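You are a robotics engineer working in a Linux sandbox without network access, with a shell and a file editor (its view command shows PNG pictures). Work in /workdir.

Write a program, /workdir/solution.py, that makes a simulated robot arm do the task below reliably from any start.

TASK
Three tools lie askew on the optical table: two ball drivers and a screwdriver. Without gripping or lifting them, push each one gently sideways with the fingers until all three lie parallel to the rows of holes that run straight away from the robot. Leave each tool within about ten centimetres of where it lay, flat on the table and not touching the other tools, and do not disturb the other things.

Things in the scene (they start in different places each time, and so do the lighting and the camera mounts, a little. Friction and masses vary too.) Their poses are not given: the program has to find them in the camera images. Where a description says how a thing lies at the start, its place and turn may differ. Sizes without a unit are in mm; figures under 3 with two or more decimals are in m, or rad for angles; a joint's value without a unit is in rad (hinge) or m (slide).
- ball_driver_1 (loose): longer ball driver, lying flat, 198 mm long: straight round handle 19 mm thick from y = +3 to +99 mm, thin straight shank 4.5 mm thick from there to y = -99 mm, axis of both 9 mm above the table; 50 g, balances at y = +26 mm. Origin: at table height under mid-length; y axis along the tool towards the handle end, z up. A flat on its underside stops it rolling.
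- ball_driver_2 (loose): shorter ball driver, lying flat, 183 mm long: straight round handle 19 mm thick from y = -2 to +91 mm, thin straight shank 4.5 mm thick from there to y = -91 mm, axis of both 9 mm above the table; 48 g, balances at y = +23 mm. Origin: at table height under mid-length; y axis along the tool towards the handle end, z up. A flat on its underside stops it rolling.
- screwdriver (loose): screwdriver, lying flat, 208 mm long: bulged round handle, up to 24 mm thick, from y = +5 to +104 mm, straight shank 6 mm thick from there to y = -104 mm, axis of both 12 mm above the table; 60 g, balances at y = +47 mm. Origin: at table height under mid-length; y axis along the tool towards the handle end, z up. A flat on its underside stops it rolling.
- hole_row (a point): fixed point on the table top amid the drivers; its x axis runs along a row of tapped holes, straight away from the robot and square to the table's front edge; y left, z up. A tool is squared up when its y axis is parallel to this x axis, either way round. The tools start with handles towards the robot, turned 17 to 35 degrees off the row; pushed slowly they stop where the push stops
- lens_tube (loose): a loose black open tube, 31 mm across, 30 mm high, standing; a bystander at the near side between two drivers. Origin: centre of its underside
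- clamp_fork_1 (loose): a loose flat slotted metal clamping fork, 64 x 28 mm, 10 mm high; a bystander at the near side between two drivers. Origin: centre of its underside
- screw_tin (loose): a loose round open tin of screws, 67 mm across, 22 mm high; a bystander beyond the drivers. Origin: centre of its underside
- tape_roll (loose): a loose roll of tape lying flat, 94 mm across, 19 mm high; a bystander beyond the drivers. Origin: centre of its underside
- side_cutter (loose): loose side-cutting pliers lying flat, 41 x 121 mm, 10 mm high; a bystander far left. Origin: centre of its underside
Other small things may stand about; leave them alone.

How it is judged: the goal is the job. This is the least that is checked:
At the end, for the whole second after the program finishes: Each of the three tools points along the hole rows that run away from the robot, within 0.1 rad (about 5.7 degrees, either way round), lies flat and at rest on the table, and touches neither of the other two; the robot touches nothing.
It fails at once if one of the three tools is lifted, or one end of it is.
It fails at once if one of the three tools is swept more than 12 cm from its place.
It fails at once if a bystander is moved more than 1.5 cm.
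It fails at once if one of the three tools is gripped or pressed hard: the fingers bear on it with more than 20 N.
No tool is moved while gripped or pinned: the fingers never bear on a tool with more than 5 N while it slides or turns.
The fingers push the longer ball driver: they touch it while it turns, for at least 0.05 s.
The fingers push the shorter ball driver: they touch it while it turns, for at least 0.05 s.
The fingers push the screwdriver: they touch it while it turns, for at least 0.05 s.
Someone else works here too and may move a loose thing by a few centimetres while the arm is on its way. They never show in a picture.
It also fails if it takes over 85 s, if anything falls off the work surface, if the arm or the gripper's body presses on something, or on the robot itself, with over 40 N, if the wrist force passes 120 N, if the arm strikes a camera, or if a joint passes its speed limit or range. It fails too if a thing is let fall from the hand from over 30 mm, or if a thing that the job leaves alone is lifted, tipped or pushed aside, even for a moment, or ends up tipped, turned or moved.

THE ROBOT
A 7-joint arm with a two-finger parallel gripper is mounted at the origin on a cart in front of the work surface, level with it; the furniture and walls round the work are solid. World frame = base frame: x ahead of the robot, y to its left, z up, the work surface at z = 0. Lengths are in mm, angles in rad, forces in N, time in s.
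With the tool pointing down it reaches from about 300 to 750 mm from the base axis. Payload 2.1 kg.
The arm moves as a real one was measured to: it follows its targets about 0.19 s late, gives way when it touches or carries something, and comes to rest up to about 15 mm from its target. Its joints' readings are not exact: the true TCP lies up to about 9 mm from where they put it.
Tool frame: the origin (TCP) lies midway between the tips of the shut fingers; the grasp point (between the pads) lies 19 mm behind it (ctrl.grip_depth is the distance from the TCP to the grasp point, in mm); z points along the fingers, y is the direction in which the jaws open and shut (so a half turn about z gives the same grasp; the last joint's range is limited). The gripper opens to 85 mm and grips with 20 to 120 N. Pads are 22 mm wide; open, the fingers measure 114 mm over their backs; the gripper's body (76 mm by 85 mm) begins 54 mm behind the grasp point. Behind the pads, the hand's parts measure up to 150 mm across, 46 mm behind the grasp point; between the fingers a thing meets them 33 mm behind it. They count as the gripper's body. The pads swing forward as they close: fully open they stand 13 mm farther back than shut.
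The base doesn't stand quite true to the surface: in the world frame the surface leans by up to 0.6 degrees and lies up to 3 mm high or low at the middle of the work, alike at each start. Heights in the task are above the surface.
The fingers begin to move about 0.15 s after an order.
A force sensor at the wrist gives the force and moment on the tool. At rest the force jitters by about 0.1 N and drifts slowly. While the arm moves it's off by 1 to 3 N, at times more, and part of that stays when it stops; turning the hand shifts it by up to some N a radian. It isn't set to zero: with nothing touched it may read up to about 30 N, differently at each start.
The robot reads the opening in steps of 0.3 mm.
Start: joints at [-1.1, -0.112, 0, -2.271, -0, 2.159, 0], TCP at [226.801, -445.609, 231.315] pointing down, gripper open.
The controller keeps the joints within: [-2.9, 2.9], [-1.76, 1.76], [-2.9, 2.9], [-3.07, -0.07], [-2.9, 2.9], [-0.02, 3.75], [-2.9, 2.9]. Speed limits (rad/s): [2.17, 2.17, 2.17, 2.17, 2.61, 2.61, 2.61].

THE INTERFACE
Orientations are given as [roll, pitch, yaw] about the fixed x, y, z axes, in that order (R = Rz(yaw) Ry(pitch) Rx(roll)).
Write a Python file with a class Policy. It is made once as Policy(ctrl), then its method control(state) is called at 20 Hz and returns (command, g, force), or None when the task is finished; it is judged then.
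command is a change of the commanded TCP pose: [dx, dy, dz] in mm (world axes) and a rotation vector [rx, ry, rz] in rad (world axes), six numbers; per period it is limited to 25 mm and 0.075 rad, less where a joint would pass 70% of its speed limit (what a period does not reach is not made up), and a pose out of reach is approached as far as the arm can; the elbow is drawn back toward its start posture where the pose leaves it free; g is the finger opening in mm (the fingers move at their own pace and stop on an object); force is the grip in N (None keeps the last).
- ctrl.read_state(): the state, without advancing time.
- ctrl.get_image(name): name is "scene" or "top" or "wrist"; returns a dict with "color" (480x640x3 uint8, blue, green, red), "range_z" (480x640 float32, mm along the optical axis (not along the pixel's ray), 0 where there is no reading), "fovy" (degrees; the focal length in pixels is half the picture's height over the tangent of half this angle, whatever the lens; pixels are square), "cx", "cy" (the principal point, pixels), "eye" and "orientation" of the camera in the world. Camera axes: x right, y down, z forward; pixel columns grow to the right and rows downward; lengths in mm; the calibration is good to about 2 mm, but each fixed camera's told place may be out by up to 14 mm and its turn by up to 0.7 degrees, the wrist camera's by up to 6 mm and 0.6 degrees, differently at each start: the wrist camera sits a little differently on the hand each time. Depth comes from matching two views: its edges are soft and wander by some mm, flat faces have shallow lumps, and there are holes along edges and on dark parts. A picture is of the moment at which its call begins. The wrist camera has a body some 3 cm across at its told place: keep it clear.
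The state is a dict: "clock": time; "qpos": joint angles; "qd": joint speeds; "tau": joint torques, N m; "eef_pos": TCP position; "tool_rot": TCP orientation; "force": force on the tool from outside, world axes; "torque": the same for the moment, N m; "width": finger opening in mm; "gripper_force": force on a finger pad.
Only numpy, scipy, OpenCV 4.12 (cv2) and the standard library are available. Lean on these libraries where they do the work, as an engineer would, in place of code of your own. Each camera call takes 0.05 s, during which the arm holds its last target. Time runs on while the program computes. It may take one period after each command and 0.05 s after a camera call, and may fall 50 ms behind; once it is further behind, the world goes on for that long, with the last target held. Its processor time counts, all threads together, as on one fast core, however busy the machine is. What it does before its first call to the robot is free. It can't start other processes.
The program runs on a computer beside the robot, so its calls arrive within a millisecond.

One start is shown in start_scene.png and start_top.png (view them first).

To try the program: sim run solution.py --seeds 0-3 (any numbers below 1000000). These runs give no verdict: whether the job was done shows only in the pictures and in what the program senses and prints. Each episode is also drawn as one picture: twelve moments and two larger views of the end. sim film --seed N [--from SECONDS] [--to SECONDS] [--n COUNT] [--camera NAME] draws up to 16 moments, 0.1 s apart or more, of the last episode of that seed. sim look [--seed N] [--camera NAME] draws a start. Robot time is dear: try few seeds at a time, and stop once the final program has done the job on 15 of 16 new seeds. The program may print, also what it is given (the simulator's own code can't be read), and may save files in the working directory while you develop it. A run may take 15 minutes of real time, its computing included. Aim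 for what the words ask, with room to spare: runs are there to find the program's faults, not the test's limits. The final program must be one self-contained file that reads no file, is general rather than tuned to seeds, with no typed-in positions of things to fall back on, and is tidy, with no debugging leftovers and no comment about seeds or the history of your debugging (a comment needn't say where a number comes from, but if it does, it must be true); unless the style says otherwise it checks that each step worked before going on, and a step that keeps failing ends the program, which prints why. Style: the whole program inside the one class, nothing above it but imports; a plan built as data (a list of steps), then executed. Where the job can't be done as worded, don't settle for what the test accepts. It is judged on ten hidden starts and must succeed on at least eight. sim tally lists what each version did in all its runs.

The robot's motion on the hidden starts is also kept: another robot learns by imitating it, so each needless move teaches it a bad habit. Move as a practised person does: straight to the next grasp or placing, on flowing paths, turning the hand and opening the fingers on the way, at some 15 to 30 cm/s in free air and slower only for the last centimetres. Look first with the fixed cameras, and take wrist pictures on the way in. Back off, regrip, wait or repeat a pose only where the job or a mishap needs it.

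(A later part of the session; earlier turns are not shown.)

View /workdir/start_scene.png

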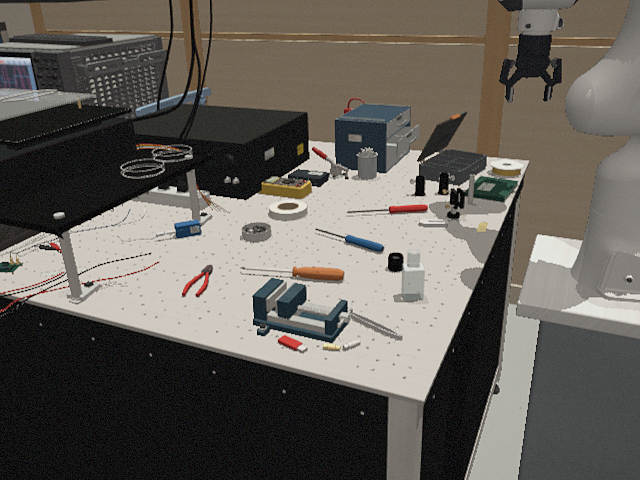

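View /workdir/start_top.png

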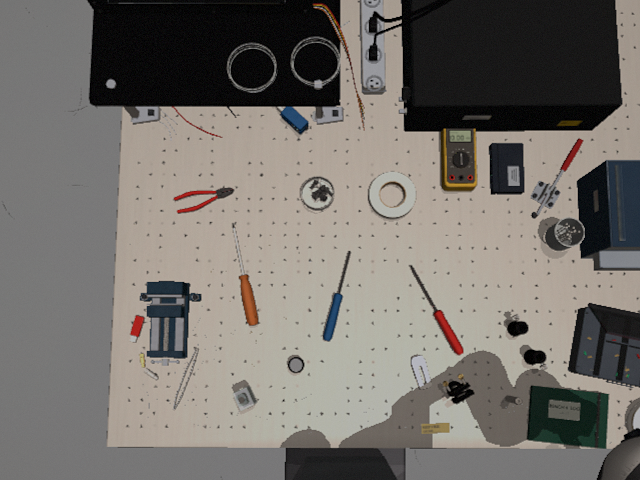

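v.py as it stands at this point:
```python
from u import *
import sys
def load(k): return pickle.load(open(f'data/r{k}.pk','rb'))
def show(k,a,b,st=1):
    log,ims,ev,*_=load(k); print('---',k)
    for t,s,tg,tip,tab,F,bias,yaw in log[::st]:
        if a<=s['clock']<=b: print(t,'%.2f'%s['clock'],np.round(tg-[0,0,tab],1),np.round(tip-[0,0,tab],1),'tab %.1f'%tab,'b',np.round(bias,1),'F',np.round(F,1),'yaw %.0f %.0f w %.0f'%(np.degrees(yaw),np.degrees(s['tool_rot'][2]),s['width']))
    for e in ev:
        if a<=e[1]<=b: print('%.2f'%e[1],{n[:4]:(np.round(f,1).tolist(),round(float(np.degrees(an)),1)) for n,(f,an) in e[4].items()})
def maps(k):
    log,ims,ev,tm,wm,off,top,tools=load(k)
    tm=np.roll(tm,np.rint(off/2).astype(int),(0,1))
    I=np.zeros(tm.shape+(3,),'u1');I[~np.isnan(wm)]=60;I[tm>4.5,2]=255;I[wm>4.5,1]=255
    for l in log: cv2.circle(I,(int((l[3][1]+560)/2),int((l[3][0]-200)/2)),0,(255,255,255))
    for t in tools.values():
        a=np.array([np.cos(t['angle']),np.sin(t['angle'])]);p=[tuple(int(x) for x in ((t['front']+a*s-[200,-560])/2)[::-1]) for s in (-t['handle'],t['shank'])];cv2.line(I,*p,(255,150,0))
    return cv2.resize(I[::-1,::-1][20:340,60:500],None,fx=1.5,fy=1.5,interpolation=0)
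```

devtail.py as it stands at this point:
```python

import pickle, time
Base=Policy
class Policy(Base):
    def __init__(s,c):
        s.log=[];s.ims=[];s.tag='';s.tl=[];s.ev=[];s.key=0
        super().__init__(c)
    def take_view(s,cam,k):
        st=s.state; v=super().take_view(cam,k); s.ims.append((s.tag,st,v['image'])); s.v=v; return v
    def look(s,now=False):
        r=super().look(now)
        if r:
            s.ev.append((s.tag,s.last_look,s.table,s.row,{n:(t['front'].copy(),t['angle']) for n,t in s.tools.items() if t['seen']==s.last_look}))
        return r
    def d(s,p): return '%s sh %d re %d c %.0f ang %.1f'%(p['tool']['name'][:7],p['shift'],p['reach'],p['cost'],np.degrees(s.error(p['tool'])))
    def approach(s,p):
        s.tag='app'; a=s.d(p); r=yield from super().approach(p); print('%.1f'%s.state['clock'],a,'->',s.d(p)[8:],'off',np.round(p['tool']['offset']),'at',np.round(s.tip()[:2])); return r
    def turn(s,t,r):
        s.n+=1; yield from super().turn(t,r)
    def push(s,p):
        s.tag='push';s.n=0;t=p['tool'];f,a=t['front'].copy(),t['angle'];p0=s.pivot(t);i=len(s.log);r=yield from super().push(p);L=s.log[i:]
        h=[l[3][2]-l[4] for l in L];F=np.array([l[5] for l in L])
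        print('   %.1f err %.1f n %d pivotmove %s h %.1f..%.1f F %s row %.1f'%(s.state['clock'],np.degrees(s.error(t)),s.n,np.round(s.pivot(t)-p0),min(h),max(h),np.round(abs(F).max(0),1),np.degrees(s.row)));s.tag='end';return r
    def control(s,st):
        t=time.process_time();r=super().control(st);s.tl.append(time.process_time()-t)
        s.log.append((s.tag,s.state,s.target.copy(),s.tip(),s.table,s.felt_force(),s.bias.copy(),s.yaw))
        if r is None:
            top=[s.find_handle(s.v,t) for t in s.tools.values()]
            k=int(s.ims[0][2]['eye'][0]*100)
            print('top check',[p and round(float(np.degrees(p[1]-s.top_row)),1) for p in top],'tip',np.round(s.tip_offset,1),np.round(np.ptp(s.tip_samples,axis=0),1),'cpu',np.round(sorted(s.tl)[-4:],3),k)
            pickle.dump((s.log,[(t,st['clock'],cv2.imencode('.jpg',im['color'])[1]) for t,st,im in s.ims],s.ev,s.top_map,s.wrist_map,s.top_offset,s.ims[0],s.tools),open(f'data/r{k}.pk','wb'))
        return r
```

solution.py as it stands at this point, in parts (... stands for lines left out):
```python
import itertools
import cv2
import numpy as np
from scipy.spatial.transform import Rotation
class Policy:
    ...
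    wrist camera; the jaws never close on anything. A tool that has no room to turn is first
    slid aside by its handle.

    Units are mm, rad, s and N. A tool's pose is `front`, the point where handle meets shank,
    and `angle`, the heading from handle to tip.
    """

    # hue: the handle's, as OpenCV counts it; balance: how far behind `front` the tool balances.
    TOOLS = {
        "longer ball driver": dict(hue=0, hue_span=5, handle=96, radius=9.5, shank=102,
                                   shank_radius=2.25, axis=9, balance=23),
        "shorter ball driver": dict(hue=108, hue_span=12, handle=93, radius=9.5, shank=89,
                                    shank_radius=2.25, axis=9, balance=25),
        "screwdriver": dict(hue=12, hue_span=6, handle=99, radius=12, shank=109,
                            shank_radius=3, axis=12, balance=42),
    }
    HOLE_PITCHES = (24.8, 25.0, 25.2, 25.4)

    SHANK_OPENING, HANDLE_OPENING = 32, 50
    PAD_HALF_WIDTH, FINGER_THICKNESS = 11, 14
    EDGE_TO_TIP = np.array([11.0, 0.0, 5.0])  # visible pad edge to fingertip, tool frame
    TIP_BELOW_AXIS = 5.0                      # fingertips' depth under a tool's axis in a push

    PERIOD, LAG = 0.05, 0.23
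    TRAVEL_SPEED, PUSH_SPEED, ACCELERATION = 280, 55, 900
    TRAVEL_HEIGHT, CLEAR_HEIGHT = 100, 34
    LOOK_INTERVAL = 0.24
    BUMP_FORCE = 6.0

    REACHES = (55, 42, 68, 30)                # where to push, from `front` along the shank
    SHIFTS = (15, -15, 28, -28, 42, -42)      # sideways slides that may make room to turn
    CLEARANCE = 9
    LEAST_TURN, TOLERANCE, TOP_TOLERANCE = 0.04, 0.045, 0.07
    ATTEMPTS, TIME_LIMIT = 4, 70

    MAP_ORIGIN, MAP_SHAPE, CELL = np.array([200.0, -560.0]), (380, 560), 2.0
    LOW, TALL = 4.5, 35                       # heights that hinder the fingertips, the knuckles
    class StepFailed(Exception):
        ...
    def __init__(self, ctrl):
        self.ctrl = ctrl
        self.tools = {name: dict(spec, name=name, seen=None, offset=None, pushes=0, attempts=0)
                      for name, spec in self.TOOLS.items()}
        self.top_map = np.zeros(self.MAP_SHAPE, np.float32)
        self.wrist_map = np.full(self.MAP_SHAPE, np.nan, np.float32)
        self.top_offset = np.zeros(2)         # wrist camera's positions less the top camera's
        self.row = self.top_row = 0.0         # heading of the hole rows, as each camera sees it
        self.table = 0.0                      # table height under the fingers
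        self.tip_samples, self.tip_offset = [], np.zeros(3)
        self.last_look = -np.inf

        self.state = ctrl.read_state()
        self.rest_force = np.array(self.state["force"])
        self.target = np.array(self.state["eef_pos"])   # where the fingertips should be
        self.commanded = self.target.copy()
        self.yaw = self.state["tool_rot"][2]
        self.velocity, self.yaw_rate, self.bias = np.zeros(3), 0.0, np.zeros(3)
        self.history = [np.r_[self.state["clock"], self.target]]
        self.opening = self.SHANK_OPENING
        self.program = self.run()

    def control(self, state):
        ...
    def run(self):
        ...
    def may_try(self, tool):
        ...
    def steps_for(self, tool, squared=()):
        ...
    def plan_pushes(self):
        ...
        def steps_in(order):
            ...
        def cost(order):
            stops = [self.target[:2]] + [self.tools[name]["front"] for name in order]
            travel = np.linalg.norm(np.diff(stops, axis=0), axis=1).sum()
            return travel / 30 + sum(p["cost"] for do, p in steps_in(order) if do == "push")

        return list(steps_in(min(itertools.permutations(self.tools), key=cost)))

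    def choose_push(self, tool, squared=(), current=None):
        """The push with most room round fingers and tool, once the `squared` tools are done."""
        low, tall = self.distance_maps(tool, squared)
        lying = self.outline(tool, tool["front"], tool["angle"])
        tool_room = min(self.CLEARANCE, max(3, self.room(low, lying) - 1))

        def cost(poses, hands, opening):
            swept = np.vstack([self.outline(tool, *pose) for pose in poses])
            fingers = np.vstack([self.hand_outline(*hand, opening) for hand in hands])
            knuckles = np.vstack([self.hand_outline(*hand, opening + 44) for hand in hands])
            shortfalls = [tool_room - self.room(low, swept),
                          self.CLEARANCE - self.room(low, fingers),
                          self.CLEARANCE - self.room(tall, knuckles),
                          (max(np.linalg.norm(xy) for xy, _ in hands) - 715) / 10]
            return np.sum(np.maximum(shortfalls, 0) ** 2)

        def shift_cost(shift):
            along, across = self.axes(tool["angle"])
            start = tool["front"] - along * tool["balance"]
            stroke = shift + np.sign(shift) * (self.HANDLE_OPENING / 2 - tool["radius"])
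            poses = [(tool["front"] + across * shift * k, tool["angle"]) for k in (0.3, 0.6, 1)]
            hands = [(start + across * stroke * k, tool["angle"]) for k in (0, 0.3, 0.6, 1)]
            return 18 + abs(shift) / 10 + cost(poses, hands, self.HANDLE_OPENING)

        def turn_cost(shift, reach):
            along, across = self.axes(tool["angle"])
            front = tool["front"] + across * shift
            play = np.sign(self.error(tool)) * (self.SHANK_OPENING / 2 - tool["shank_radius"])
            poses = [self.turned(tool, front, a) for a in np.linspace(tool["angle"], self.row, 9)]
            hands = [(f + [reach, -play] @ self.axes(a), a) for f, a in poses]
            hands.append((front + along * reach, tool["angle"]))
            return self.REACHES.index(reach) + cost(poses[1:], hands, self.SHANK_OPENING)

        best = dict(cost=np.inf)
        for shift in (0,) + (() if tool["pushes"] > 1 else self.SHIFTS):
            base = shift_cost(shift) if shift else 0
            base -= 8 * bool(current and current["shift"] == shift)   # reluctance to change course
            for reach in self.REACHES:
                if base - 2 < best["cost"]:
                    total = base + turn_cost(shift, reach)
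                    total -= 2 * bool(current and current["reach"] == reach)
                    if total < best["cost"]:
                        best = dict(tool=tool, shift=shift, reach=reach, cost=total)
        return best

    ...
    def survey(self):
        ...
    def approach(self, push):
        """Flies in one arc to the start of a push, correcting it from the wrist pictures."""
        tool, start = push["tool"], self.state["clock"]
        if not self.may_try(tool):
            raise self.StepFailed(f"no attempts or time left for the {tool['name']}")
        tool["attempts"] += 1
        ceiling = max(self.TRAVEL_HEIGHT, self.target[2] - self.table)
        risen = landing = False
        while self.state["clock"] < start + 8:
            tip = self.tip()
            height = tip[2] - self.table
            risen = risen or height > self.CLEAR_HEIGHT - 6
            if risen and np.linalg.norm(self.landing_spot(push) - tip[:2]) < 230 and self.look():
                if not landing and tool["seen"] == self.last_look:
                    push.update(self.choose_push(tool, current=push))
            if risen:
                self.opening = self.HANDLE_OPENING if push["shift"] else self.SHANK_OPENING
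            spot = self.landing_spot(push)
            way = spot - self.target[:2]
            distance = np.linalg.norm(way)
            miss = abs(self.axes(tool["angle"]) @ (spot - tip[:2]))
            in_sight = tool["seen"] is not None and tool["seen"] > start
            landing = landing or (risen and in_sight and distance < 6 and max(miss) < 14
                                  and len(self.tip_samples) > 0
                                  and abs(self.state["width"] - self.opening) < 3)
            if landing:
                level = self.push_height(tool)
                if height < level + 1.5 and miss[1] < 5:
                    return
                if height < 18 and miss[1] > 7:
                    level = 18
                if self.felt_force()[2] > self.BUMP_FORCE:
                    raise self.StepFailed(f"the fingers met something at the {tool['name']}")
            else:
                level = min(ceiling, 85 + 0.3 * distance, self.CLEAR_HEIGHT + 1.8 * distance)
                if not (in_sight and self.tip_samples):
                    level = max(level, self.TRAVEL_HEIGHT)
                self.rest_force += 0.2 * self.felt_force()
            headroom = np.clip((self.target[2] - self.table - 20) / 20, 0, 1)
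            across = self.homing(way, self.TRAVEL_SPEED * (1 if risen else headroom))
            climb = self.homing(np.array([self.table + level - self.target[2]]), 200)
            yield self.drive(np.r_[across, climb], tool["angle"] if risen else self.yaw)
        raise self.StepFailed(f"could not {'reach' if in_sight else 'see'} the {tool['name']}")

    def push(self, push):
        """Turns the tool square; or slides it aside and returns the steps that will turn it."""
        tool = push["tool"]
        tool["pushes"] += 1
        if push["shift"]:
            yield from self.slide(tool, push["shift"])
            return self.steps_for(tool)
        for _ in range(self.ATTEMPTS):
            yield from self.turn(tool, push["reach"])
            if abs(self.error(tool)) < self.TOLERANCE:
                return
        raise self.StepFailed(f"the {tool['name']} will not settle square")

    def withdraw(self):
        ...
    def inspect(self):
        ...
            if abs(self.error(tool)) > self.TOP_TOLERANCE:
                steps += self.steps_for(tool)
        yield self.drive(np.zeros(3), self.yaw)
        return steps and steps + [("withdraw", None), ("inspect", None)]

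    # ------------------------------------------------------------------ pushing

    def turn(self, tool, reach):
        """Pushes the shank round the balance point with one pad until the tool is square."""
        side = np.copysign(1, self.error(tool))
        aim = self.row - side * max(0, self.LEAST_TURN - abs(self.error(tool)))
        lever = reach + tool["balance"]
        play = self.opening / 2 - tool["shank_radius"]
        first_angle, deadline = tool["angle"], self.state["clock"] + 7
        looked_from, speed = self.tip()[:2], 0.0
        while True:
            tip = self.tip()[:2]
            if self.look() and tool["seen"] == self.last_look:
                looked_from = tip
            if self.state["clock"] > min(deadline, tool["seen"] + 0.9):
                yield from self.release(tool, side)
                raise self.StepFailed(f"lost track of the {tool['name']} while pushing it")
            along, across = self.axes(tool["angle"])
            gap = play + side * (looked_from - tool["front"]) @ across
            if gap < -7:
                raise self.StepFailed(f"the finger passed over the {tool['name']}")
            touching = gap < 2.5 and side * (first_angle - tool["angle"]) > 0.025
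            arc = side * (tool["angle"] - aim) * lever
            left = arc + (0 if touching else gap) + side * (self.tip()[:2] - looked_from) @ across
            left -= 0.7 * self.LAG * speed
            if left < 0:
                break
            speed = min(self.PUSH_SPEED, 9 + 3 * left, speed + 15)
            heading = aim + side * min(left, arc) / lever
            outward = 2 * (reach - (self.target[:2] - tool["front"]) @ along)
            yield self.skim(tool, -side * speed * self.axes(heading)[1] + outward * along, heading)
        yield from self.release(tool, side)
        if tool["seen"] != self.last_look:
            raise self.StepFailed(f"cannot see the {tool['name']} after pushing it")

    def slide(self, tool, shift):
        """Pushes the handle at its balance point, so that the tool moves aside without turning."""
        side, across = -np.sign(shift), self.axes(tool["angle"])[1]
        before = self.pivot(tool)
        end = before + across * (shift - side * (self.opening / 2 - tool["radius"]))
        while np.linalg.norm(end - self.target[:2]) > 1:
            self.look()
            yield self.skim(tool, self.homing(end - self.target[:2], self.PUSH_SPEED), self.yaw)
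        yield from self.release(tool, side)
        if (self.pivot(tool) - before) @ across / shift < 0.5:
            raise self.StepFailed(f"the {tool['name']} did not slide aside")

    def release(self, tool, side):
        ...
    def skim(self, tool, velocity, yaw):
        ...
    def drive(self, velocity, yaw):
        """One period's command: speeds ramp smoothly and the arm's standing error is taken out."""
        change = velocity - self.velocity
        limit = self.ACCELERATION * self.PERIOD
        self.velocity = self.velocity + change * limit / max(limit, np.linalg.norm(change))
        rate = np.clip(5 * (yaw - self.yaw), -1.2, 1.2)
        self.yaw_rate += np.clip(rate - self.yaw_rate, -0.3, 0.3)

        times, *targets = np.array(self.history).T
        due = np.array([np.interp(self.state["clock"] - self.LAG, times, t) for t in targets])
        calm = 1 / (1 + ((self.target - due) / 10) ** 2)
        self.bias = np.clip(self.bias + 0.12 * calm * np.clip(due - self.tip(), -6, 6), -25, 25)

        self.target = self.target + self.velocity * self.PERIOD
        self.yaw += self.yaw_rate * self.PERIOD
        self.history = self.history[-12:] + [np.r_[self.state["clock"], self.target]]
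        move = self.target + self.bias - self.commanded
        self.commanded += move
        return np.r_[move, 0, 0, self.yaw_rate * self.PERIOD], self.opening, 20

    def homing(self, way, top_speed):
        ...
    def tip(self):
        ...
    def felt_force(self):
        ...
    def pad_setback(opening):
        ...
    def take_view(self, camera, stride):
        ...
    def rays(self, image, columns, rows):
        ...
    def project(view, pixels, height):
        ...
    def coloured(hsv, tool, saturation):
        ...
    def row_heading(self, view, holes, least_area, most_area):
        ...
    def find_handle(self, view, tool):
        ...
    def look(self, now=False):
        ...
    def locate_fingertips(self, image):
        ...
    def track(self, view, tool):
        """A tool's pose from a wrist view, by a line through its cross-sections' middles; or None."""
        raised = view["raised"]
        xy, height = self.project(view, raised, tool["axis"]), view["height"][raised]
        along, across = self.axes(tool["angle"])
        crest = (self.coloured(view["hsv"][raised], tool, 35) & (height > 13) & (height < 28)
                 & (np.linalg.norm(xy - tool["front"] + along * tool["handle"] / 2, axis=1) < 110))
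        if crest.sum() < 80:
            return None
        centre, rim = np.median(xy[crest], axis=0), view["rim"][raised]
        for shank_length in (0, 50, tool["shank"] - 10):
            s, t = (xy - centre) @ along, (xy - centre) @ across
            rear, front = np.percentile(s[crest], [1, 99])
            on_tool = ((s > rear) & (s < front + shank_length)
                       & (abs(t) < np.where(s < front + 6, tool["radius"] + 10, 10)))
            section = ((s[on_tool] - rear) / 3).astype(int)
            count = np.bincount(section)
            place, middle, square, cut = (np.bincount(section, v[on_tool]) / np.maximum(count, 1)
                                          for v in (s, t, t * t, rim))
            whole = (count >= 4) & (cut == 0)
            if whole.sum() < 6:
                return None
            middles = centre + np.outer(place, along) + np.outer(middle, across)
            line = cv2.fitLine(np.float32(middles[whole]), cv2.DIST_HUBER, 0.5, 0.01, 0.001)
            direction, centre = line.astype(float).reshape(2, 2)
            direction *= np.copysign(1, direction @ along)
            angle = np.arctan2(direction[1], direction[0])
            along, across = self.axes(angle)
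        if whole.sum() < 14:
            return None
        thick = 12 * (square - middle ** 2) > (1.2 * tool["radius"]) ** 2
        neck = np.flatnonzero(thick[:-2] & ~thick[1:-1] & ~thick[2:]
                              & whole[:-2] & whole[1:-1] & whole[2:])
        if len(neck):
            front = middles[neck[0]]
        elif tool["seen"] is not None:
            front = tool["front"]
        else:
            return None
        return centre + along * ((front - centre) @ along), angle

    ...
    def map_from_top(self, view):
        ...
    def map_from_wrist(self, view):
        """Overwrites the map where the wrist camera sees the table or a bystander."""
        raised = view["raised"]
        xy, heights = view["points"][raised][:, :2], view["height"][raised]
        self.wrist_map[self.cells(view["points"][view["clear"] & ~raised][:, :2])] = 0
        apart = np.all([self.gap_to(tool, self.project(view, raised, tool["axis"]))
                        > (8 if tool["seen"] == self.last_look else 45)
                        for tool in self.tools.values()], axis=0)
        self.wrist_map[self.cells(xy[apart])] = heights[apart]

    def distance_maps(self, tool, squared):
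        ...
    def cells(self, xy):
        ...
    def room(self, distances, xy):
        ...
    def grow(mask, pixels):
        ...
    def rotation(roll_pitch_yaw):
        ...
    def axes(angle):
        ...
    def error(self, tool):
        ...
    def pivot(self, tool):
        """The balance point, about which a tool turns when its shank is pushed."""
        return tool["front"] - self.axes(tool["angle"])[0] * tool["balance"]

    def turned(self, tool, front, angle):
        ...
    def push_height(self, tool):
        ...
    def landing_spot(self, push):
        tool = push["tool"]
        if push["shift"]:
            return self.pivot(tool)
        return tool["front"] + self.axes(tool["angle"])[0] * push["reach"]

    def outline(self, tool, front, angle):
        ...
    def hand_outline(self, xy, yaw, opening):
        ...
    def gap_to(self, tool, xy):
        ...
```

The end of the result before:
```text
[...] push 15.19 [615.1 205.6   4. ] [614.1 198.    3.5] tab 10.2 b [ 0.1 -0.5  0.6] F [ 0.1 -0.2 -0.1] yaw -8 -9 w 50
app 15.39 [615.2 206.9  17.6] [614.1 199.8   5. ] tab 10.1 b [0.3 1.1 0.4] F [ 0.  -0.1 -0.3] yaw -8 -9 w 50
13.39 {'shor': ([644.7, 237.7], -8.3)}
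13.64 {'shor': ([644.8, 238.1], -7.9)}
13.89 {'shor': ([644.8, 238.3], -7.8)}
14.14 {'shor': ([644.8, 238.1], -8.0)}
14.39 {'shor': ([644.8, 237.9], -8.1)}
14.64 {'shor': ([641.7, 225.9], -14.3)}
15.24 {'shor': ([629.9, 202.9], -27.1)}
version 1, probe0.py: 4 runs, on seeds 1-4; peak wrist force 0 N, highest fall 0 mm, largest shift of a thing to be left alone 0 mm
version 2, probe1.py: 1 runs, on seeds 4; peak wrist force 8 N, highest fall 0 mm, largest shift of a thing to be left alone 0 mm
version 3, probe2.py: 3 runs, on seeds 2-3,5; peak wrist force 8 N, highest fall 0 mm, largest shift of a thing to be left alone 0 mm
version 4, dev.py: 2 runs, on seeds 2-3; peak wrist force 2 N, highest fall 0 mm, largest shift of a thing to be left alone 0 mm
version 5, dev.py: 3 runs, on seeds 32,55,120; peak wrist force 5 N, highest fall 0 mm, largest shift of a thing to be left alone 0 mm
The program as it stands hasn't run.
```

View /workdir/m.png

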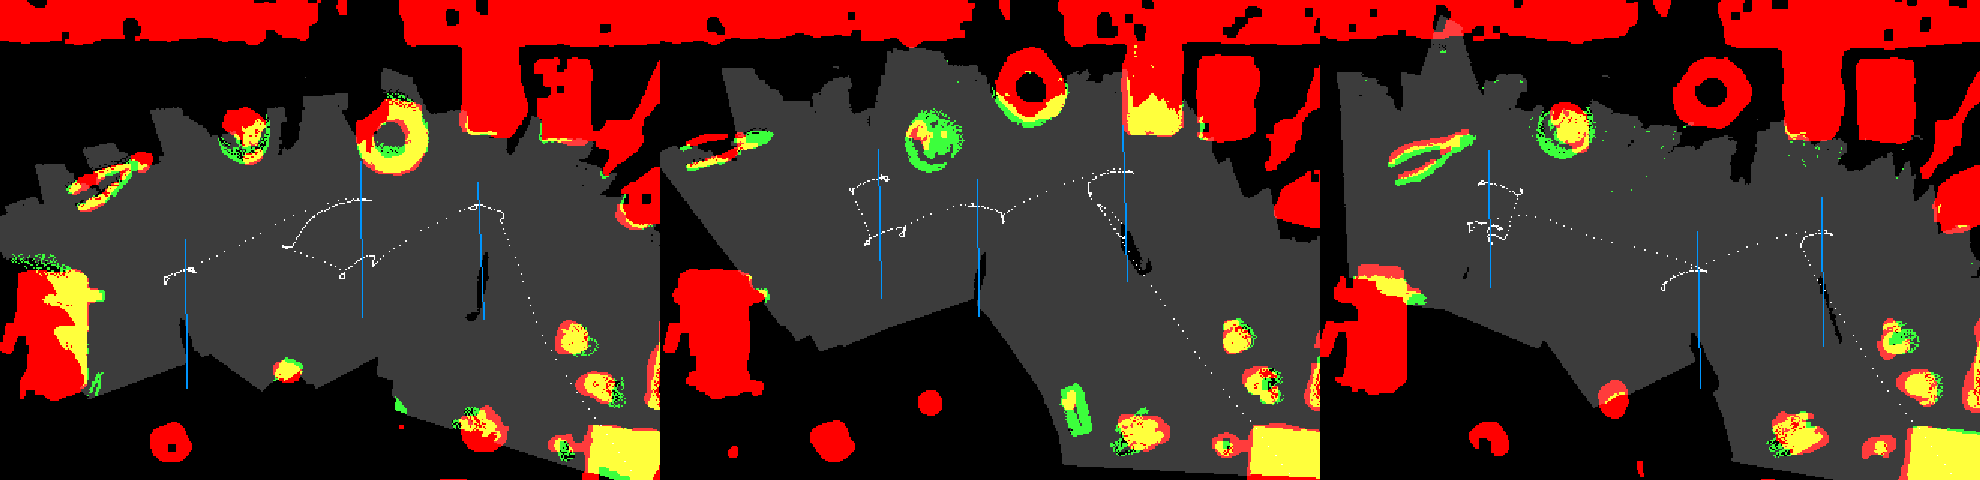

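```bash
cd /workdir; cat > c.py <<'E'
from v import *
DH=[(0,333,0),(0,0,-1),(0,316,1),(82.5,0,1),(-82.5,384,-1),(0,0,1),(88,0,1)]
def jac(q,tcp):
    Rm,p=np.eye(3),np.zeros(3);C=[]
    for (a,d,al),t in zip(DH,q):
        p=p+Rm[:,0]*a;Rm=Rm@R.from_euler('XZ',[al*np.pi/2,t]).as_matrix();p=p+Rm[:,2]*d
        C.append(np.r_[np.cross(Rm[:,2],tcp-p),Rm[:,2]])
    return np.array(C).T,(tcp-p)@Rm
E=[];V=[];img=np.full((1200,1800,3),255,'u1')
for k in (38926,39044,35364):
    log=load(k)[0];T=np.array([l[1]['clock'] for l in log]);C=np.array([np.r_[l[2]+l[6],l[7]] for l in log])
    R0=R.from_euler('xyz',[np.pi,0,0])
    for l in log[10:]:
        s=l[1];J,o=jac(s['qpos'],s['eef_pos']);c=np.array([np.interp(s['clock']-.23,T,x) for x in C.T])
        e=np.r_[c[:3]+[.62,-1.25,1.54]-s['eef_pos'],(R.from_euler('z',c[3])*R0*R.from_euler('xyz',s['tool_rot']).inv()).as_rotvec()]
        ix=[0,1,3,4,5,6];E.append(np.linalg.solve(J[:,ix],e));V.append(s['qd'][ix])
        if k==35364:
            for j in range(6):
                x=int(s['clock']*70);cv2.circle(img,(x,int(100+200*j-E[-1][j]*3000)),2,(0,0,255),-1);cv2.circle(img,(x,int(100+200*j-np.clip(V[-1][j]*400,-95,95))),1,(255,0,0),-1);img[100+200*j]=0
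    print(o,s['qpos'])
E=np.array(E);V=np.array(V)
for j in range(6):
    print(j,[ (np.percentile(E[m,j],[20,50,80])*1000).round(1) for m in ((V[:,j]>.012)&(V[:,j]<.1),(V[:,j]<-.012)&(V[:,j]>-.1))])
cv2.imwrite('m.png',img)
E
python3 c.py
```

View /workdir/m.png

```text
[ -0.   -0.  280.4] [ 0.344  0.311 -0.019 -2.079  0.007  2.403  0.293]
[  0.   -0.  280.4] [ 0.245  0.6   -0.04  -1.607  0.031  2.223  0.157]
[ -0.   -0.  280.4] [ 0.284  0.667  0.045 -1.498 -0.044  2.18   0.353]
0 [array([-1.2,  1.2,  2.7]), array([-6.6, -4.7, -3.3])]
1 [array([10.7, 12.8, 15.2]), array([-30.5, -27.3, -22. ])]
2 [array([18.3, 22.1, 30.7]), array([-31.4, -25.9, -11. ])]
3 [array([ 5.2,  8.2, 15.1]), array([-24.7, -16.7,  -9.5])]
4 [array([ 6.9, 18.9, 21. ]), array([-32.5, -30.8, -23.7])]
5 [array([ 8.7, 11.6, 15.6]), array([-22., -18.,  -9.])]
```

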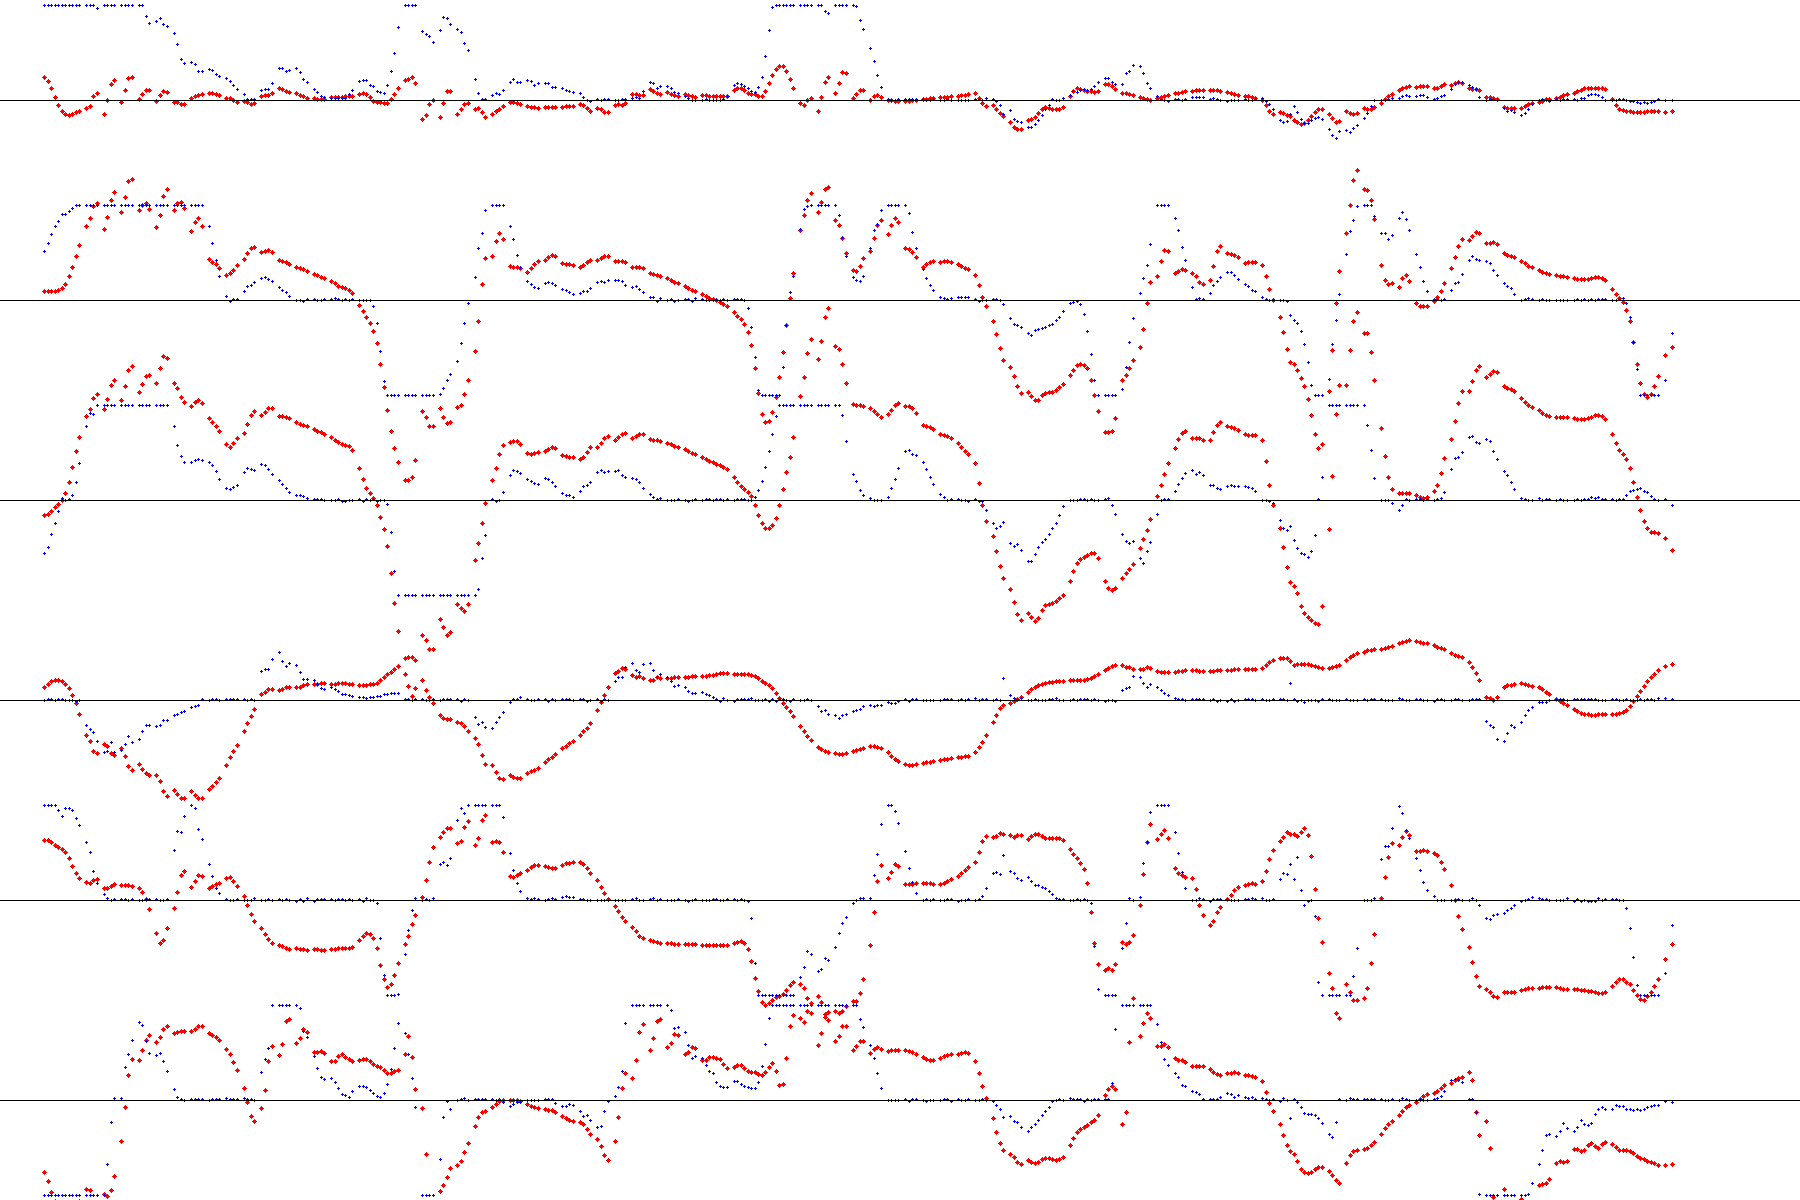

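```bash
cd /workdir; cat > c.py <<'E'
from v import *
from scipy.optimize import least_squares
D=[]
for k in (38926,39044,35364):
    log=load(k)[0];T=np.array([l[1]['clock'] for l in log]);tg=np.array([l[2] for l in log]);C=tg+np.array([l[6] for l in log]);tip=np.array([l[3] for l in log])
    need=C[:,2]-np.interp(T+.2,T,tip[:,2]);m=np.array([l[0]=='push' for l in log]);seg=np.cumsum(np.r_[0,np.diff(m*1)>0])
    D.append((tg,need,m,seg))
    r=np.hypot(*tg[:,:2].T)
    for s in set(seg[m]):
        q=m&(seg==s);print(k,s,'dr',(r[q]-r[q][0])[::3].round(0),'\n       need',need[q][::3].round(1))
def res(p):
    o=[]
    for tg,need,m,seg in D:
        u=np.diff(tg[:,2]-np.hypot(*tg[:,:2].T),prepend=0);s=0;f=[]
        for x in u: s=np.clip(s+x,0,p[0]+p[1]);f.append(p[2]*max(0,s-p[0])/p[1])
        e=need-np.array(f)
        for s in set(seg[m]): q=m&(seg==s);o+=list(e[q]-e[q].mean())
    return np.array(o)
r=least_squares(res,[4,11,8]);print(r.x,res(r.x).std(),abs(res(r.x)).max(),res([4,11,0]).std(),abs(res([4,11,0])).max())
E
python3 c.py
```

```text
38926 1 dr [ 0. -0. -1. -1. -2. -4. -5. -6. -7. -7. -6.] 
       need [-1.9 -2.2 -1.7 -1.3 -1.  -0.2  2.   3.4  4.2  3.8  3.3]
38926 2 dr [  0.  -5. -10. -15. -20. -25. -29. -30. -31. -29. -27.] 
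       need [-6.6 -6.4 -3.7  0.7  1.9  2.8  1.9  0.6  0.3  0.1 -0.1]
38926 3 dr [ 0.  5. 12. 19. 25. 30. 35. 40. 44. 47. 51. 53. 55. 57. 58. 58. 58. 58. 58. 58. 57.] 
       need [-4.2 -4.5 -4.8 -4.  -2.9 -2.4 -2.2 -2.5 -2.6 -2.6 -2.5 -2.4 -2.3 -2.3 -2.2 -2.1 -2.1 -2.  -1.9 -1.8 -1.6]
38926 4 dr [ 0. -0. -0. -0. -2. -3. -5. -6. -7. -8. -9. -9. -7.] 
       need [-4.  -4.  -3.9 -3.9 -3.7 -3.6 -3.2 -1.8  0.6  2.3  3.7  4.3  3.9]
39044 1 dr [ 0.  5. 11. 16. 21. 24. 27. 29. 30. 30. 30. 30. 30. 29.] 
       need [1.7 0.5 0.3 1.4 2.4 2.4 2.4 2.4 2.5 2.6 2.6 2.7 2.8 2.9]
39044 2 dr [0. 2. 5. 7. 8. 8. 8. 7. 7. 7. 7. 7. 7.] 
       need [0.9 0.9 0.9 1.2 1.5 1.8 2.  2.1 2.3 2.4 2.6 2.8 3.5]
39044 3 dr [  0.  -2.  -4.  -6.  -8.  -9. -11. -12. -12. -12. -11.] 
       need [-2.  -1.7 -1.5 -0.9  0.7  2.8  4.2  5.5  6.1  5.8  5.3]
39044 4 dr [ 0.  1.  3.  4.  5.  5.  3.  2.  1. -0. -1. -1. -0.] 
       need [1.2 0.5 0.5 1.  1.5 1.6 1.8 2.  2.4 4.2 6.2 7.6 8.5]
35364 1 dr [ 0.  4.  9. 14. 16. 17. 17. 18. 18. 18. 16.] 
       need [-2.9 -4.5 -5.  -4.6 -3.5 -3.  -2.6 -2.2 -1.7 -1.1 -0.6]
35364 2 dr [ 0.  3.  7. 11. 15. 17. 18. 18. 18. 18. 18. 18. 17.] 
       need [-5.  -5.3 -5.4 -5.  -4.3 -3.9 -3.5 -3.1 -2.6 -2.2 -1.7 -1.3 -0.9]
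35364 3 dr [  0.  -4.  -8. -12. -15. -18. -19. -18. -16.] 
       need [-7.1 -6.4 -3.6 -2.  -0.   1.   1.1  0.5 -0.1]
35364 4 dr [  0.  -6. -12. -17.] 
       need [-6.5 -6.1 -3.5 -2.2]
35364 5 dr [ 0.  5. 10. 16. 20. 23. 24. 24. 25. 25. 26. 26. 27. 27. 25.] 
       need [-2.1 -3.  -4.7 -4.6 -3.2 -2.3 -2.1 -1.8 -1.5 -1.3 -1.  -0.7 -0.7 -0.5 -0.4]
[-0.238 15.704 11.62 ] 1.098033171807578 4.299506002728613 2.0875038756804134 5.950972900932393
```

```bash
cd /workdir; python3 - <<'E'
s=open('solution.py').read()
def rep(a,b):
    global s
    assert s.count(a)==1,(a,s.count(a)); s=s.replace(a,b)
rep("balance: how far behind `front` the tool balances.","pivot: how far behind `front` a pushed tool turns.")
rep("balance=23","pivot=32");rep("balance=25","pivot=40");rep("balance=42","pivot=50")
rep('''            along, across = self.axes(tool["angle"])
            start = tool["front"] - along * tool["balance"]
''','''            start, across = self.pivot(tool), self.axes(tool["angle"])[1]
''')
s=s.replace('tool["balance"]','tool["pivot"]')
rep("Pushes the shank round the balance point with","Pushes the shank round the pivot with")
rep("Pushes the handle at its balance point, so that the tool moves aside without turning.","Pushes the handle at the pivot, so that the tool moves aside with little turning.")
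rep("The balance point, about which","The point of the handle about which")
rep('''    BUMP_FORCE = 6.0
''','''    BUMP_FORCE = 6.0
    SAG, SAG_TRAVEL = 7.0, 13.0               # friction lowers the hand once it moves up or inward
''')
rep('''        self.history = [np.r_[self.state["clock"], self.target]]
''','''        self.slack = 0.0                      # how much of SAG_TRAVEL has been taken up
        self.history = [np.r_[self.state["clock"], self.target]]
''')
rep('''        self.target = self.target + self.velocity * self.PERIOD
''','''        outward = self.velocity[:2] @ self.target[:2] / np.linalg.norm(self.target[:2])
        self.slack = np.clip(self.slack + (self.velocity[2] - outward) * self.PERIOD,
                             0, self.SAG_TRAVEL)
        sag = np.interp(self.slack, [2, self.SAG_TRAVEL], [-self.SAG / 2, self.SAG / 2])

        self.target = self.target + self.velocity * self.PERIOD
''')
rep("move = self.target + self.bias - self.commanded","move = self.target + self.bias + [0, 0, sag] - self.commanded")
rep('''        calm = 1 / (1 + ((self.target - due) / 10) ** 2)
        self.bias = np.clip(self.bias + 0.12 * calm *''','''        gain = np.array([0.12, 0.12, 0.17]) / (1 + ((self.target - due) / 10) ** 2)
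        self.bias = np.clip(self.bias + gain *''')
rep('''            base -= 8 * bool(current and current["shift"] == shift)   # reluctance to change course
''','''            if current and current["shift"] == shift:
                base -= reluctance
''')
rep("squared=(), current=None):\n        \"\"\"The push with most room round fingers and tool, once the `squared` tools are done.\"\"\"",
"squared=(), current=None, reluctance=0):\n        \"\"\"The push with most room round fingers and tool, once the `squared` tools are done.\n\n        A push already under way is kept unless another beats it by more than `reluctance`.\n        \"\"\"")
rep('''        risen = landing = False
''','''        risen = landing = False
        reluctance = 8
''')
rep('''                    push.update(self.choose_push(tool, current=push))
            if risen:
''','''                    choice = self.choose_push(tool, (), push, reluctance)
                    if choice["shift"] and not push["shift"]:
                        reluctance = 25
                    push.update(choice)
            in_sight = len(self.tip_samples) > 1 and (tool["seen"] or 0) > start
            if risen and in_sight:
''')
rep('''            in_sight = tool["seen"] is not None and tool["seen"] > start
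''','')
rep('''                                  and len(self.tip_samples) > 0
''','')
rep("if not (in_sight and self.tip_samples):","if not in_sight:")
rep('''        if push["shift"]:
            return self.pivot(tool)''','''        if push["shift"] and tool["seen"] is not None:
            return self.pivot(tool)''')
rep("height < level + 1.5 and","height < level + 2 and")
rep("TIP_BELOW_AXIS = 5.0 ","TIP_BELOW_AXIS = 4.5 ")
rep('''        raised = view["raised"]
        xy, heights = view["points"][raised]''','''        raised = cv2.morphologyEx(np.uint8(view["raised"]), cv2.MORPH_OPEN, np.ones((3, 3))) > 0
        xy, heights = view["points"][raised]''')
rep("- 715) / 10]","- 720) / 12]")
open('solution.py','w').write(s)
s=open('devtail.py').read()
s=s.replace("'at',np.round(s.tip()[:2]));","'at',np.round(s.tip()[:2]),'tipunk',s.unk(p['tool']));")
s=s.replace("    def turn(s","""    def unk(s,t):
        P=np.array([f+s.axes(a)[0]*(t['shank']+3) for f,a in [s.turned(t,t['front'],a) for a in np.linspace(t['angle'],s.row,10)]]);return int(np.isnan(s.wrist_map[s.cells(P)]).sum())
    def turn(s""").replace("np.degrees(s.row)));","np.degrees(s.row)),'room %.0f'%s.room(s.distance_maps(t,())[0],s.outline(t,t['front'],t['angle'])));")
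open('devtail.py','w').write(s)
E
cat solution.py devtail.py > dev.py; sim run dev.py --seeds 32,120,55,28,71
```

```text
seed 32: ran (21.12 s, 0.17 s of it while the program computed)
  peaks (forces smoothed over 0.04 s; joint_speed as a share of its limit): {'wrist_N': 1.85, 'joint_speed': 0.29}
  printed:
    3.1 shorter sh 0 re 55 c 0 ang -16.9 -> sh 0 re 55 c -10 ang -16.9 off [  3. -31.] at [ 633. -231.] tipunk 2
       5.1 err 1.2 n 1 pivotmove [ 1. -0.] h 1.8..6.3 F [0.7 1.1 1.2] row 0.4 room 63
    8.3 screwdr sh 42 re 55 c 22 ang 31.5 -> sh 42 re 55 c 12 ang 32.1 off [ 10. -25.] at [570. -63.] tipunk 0
    push failed: the screwdriver did not slide aside
    12.3 screwdr sh 42 re 55 c 22 ang 32.1 -> sh 0 re 55 c -10 ang 32.6 off [ 10. -25.] at [628.  22.] tipunk 0
       14.9 err 0.3 n 1 pivotmove [-3.  1.] h 6.1..9.7 F [0.8 0.9 0.9] row 0.4 room 16
    17.4 longer  sh 0 re 55 c 0 ang 19.0 -> sh 0 re 55 c -10 ang 19.5 off [  4. -27.] at [544. 220.] tipunk 0
       19.0 err 0.7 n 1 pivotmove [-1.  2.] h 3.8..6.5 F [0.6 0.8 0.9] row 0.6 room 43
    The longer ball driver lies +0.9 degrees off the rows.
    The shorter ball driver lies +1.6 degrees off the rows.
    The screwdriver lies +0.8 degrees off the rows.
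    top check [None, 1.2, 0.2] tip [-0.3  0.2 -2.6] [0.2 0.7 0.5] cpu [0.043 0.047 0.055 0.249] 38926
seed 120: ran (24.32 s, 0.23 s of it while the program computed)
  peaks (forces smoothed over 0.04 s; joint_speed as a share of its limit): {'wrist_N': 1.72, 'joint_speed': 0.4}
  printed:
    4.2 screwdr sh 15 re 55 c 20 ang 34.1 -> sh 15 re 55 c 10 ang 33.9 off [ 8. 10.] at [ 593. -179.] tipunk 1
    push failed: the screwdriver did not slide aside
    7.5 screwdr sh 15 re 55 c 20 ang 33.9 -> sh 0 re 55 c -8 ang 34.4 off [ 8. 10.] at [ 668. -116.] tipunk 0
       10.2 err 0.5 n 1 pivotmove [-5.  1.] h 5.8..9.8 F [1.1 1.  1.1] row 0.8 room 16
    12.6 shorter sh 0 re 55 c 0 ang -20.8 -> sh 0 re 55 c -10 ang -19.9 off [3. 9.] at [628. -17.] tipunk 0
       14.5 err -0.5 n 1 pivotmove [ 2. -2.] h 3.2..6.6 F [1.1 1.1 0.8] row 0.8 room 44
    16.5 longer  sh 15 re 55 c 20 ang 24.8 -> sh 42 re 55 c 12 ang 25.1 off [ 7. 10.] at [604. 110.] tipunk 0
       18.4 err 25.2 n 0 pivotmove [-12.  24.] h 1.9..6.7 F [1.  1.2 1.1] row 0.6 room 70
    20.4 longer  sh 0 re 42 c 1 ang 25.2 -> sh 0 re 42 c -9 ang 25.5 off [ 7. 10.] at [659. 177.] tipunk 0
       22.1 err 0.8 n 1 pivotmove [-1.  1.] h 2.4..6.9 F [1.  0.5 1.2] row 0.6 room 32
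    The longer ball driver lies +1.0 degrees off the rows.
    The shorter ball driver lies -0.2 degrees off the rows.
    The screwdriver lies +0.9 degrees off the rows.
    top check [None, -0.6, 0.3] tip [-0.5  2.7  1.6] [0.1 0.3 0.2] cpu [0.038 0.042 0.049 0.248] 39044
seed 55: ran (19.73 s, 0.18 s of it while the program computed)
  peaks (forces smoothed over 0.04 s; joint_speed as a share of its limit): {'wrist_N': 1.87, 'joint_speed': 0.38}; upsets: ['ball_driver_1 was moved 21 mm at 1.3 s']
  printed:
    3.1 longer  sh 0 re 55 c 0 ang 18.5 -> sh 0 re 55 c -10 ang 18.6 off [24.  8.] at [ 600. -204.] tipunk 1
       5.2 err -1.0 n 1 pivotmove [-1.  2.] h 2.6..7.1 F [1.2 1.1 0.9] row 1.0 room 69
    7.4 screwdr sh 0 re 55 c 0 ang 24.9 -> sh 0 re 55 c -10 ang 26.4 off [22. -8.] at [535. -19.] tipunk 0
       9.8 err -0.1 n 1 pivotmove [-4.  2.] h 5.7..9.4 F [0.8 0.9 1. ] row 1.2 room 83
    12.6 shorter sh 0 re 30 c 15 ang -11.1 -> sh -28 re 42 c -3 ang -9.3 off [18. -4.] at [600. 243.] tipunk 0
       14.2 err -9.5 n 0 pivotmove [ -3. -20.] h 2.1..7.2 F [0.6 0.7 0.6] row 1.2 room 27
    16.2 shorter sh 0 re 42 c 2 ang -9.5 -> sh 0 re 42 c -9 ang -9.6 off [18. -4.] at [674. 204.] tipunk 0
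       17.5 err 1.0 n 1 pivotmove [-2. -1.] h 2.0..7.2 F [0.9 0.5 1.1] row 1.2 room 15
    The longer ball driver lies -0.7 degrees off the rows.
    The shorter ball driver lies +1.0 degrees off the rows.
    The screwdriver lies +0.3 degrees off the rows.
    top check [-1.4, 0.8, -0.5] tip [-2.7  1.  -3.2] [0.1 0.5 2.2] cpu [0.043 0.043 0.058 0.195] 35364
seed 28: ran (15.62 s, 0.12 s of it while the program computed)
  peaks (forces smoothed over 0.04 s; joint_speed as a share of its limit): {'wrist_N': 1.88, 'joint_speed': 0.26}
  printed:
    3.1 shorter sh 0 re 55 c 0 ang -6.8 -> sh 0 re 55 c -10 ang -6.5 off [  2. -25.] at [ 575. -152.] tipunk 2
       4.5 err 0.3 n 1 pivotmove [ 2. -0.] h 2.6..6.2 F [0.8 0.5 1. ] row 1.0 room 29
    6.7 longer  sh 0 re 55 c 0 ang 16.5 -> sh 0 re 55 c -10 ang 16.6 off [  5. -26.] at [602. -50.] tipunk 0
       8.2 err 1.3 n 1 pivotmove [0. 2.] h 3.1..6.5 F [1.1 0.7 1.1] row 1.0 room 44
    10.9 screwdr sh 0 re 55 c 0 ang 32.1 -> sh 0 re 55 c -9 ang 33.1 off [ 13. -23.] at [684. 239.] tipunk 0
       13.5 err -0.5 n 1 pivotmove [-3.  2.] h 5.9..10.5 F [0.7 1.1 1.3] row 0.6 room 68
    The longer ball driver lies +1.3 degrees off the rows.
    The shorter ball driver lies -0.1 degrees off the rows.
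    The screwdriver lies -0.9 degrees off the rows.
    top check [0.9, 0.2, None] tip [-2.3  1.9  2.2] [0.3 0.5 0.5] cpu [0.037 0.038 0.07  0.173] 36217
seed 71: ran (17.36 s, 0.11 s of it while the program computed)
  peaks (forces smoothed over 0.04 s; joint_speed as a share of its limit): {'wrist_N': 1.71, 'joint_speed': 0.28}; upsets: ['ball_driver_1 was moved 26 mm at 6.7 s']
  printed:
    3.2 shorter sh 0 re 55 c 1 ang -35.5 -> sh 0 re 55 c -10 ang -35.0 off [ 17. -12.] at [ 654. -240.] tipunk 0
       5.8 err 0.4 n 1 pivotmove [ 2. -1.] h 1.6..6.3 F [1.4 0.9 1.2] row 0.8 room 33
    8.2 screwdr sh 0 re 55 c 0 ang 24.7 -> sh 0 re 55 c -10 ang 25.8 off [22. -6.] at [584.  39.] tipunk 0
       10.6 err 0.2 n 1 pivotmove [-2.  0.] h 5.6..9.4 F [0.7 0.8 1.2] row 1.2 room 30
    12.8 longer  sh 0 re 55 c 0 ang 29.8 -> sh 0 re 55 c -10 ang 29.4 off [ 38. -22.] at [655. 183.] tipunk 0
       15.3 err -0.1 n 1 pivotmove [-2.  1.] h 2.5..6.5 F [0.8 1.  0.9] row 1.2 room 25
    The longer ball driver lies +0.1 degrees off the rows.
    The shorter ball driver lies +0.3 degrees off the rows.
    The screwdriver lies +0.3 degrees off the rows.
    top check [None, -0.3, -0.0] tip [ 2.5 -0.1  0.7] [0.1 0.2 0.2] cpu [0.037 0.04  0.053 0.168] 35692
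seed 28 drawn, picture: /workdir/pics/film_18_28.png
seed 32 drawn, picture: /workdir/pics/film_18_32.png
seed 55 drawn, picture: /workdir/pics/film_18_55.png
seed 71 drawn, picture: /workdir/pics/film_18_71.png
seed 120 drawn, picture: /workdir/pics/film_18_120.png
5 run
```

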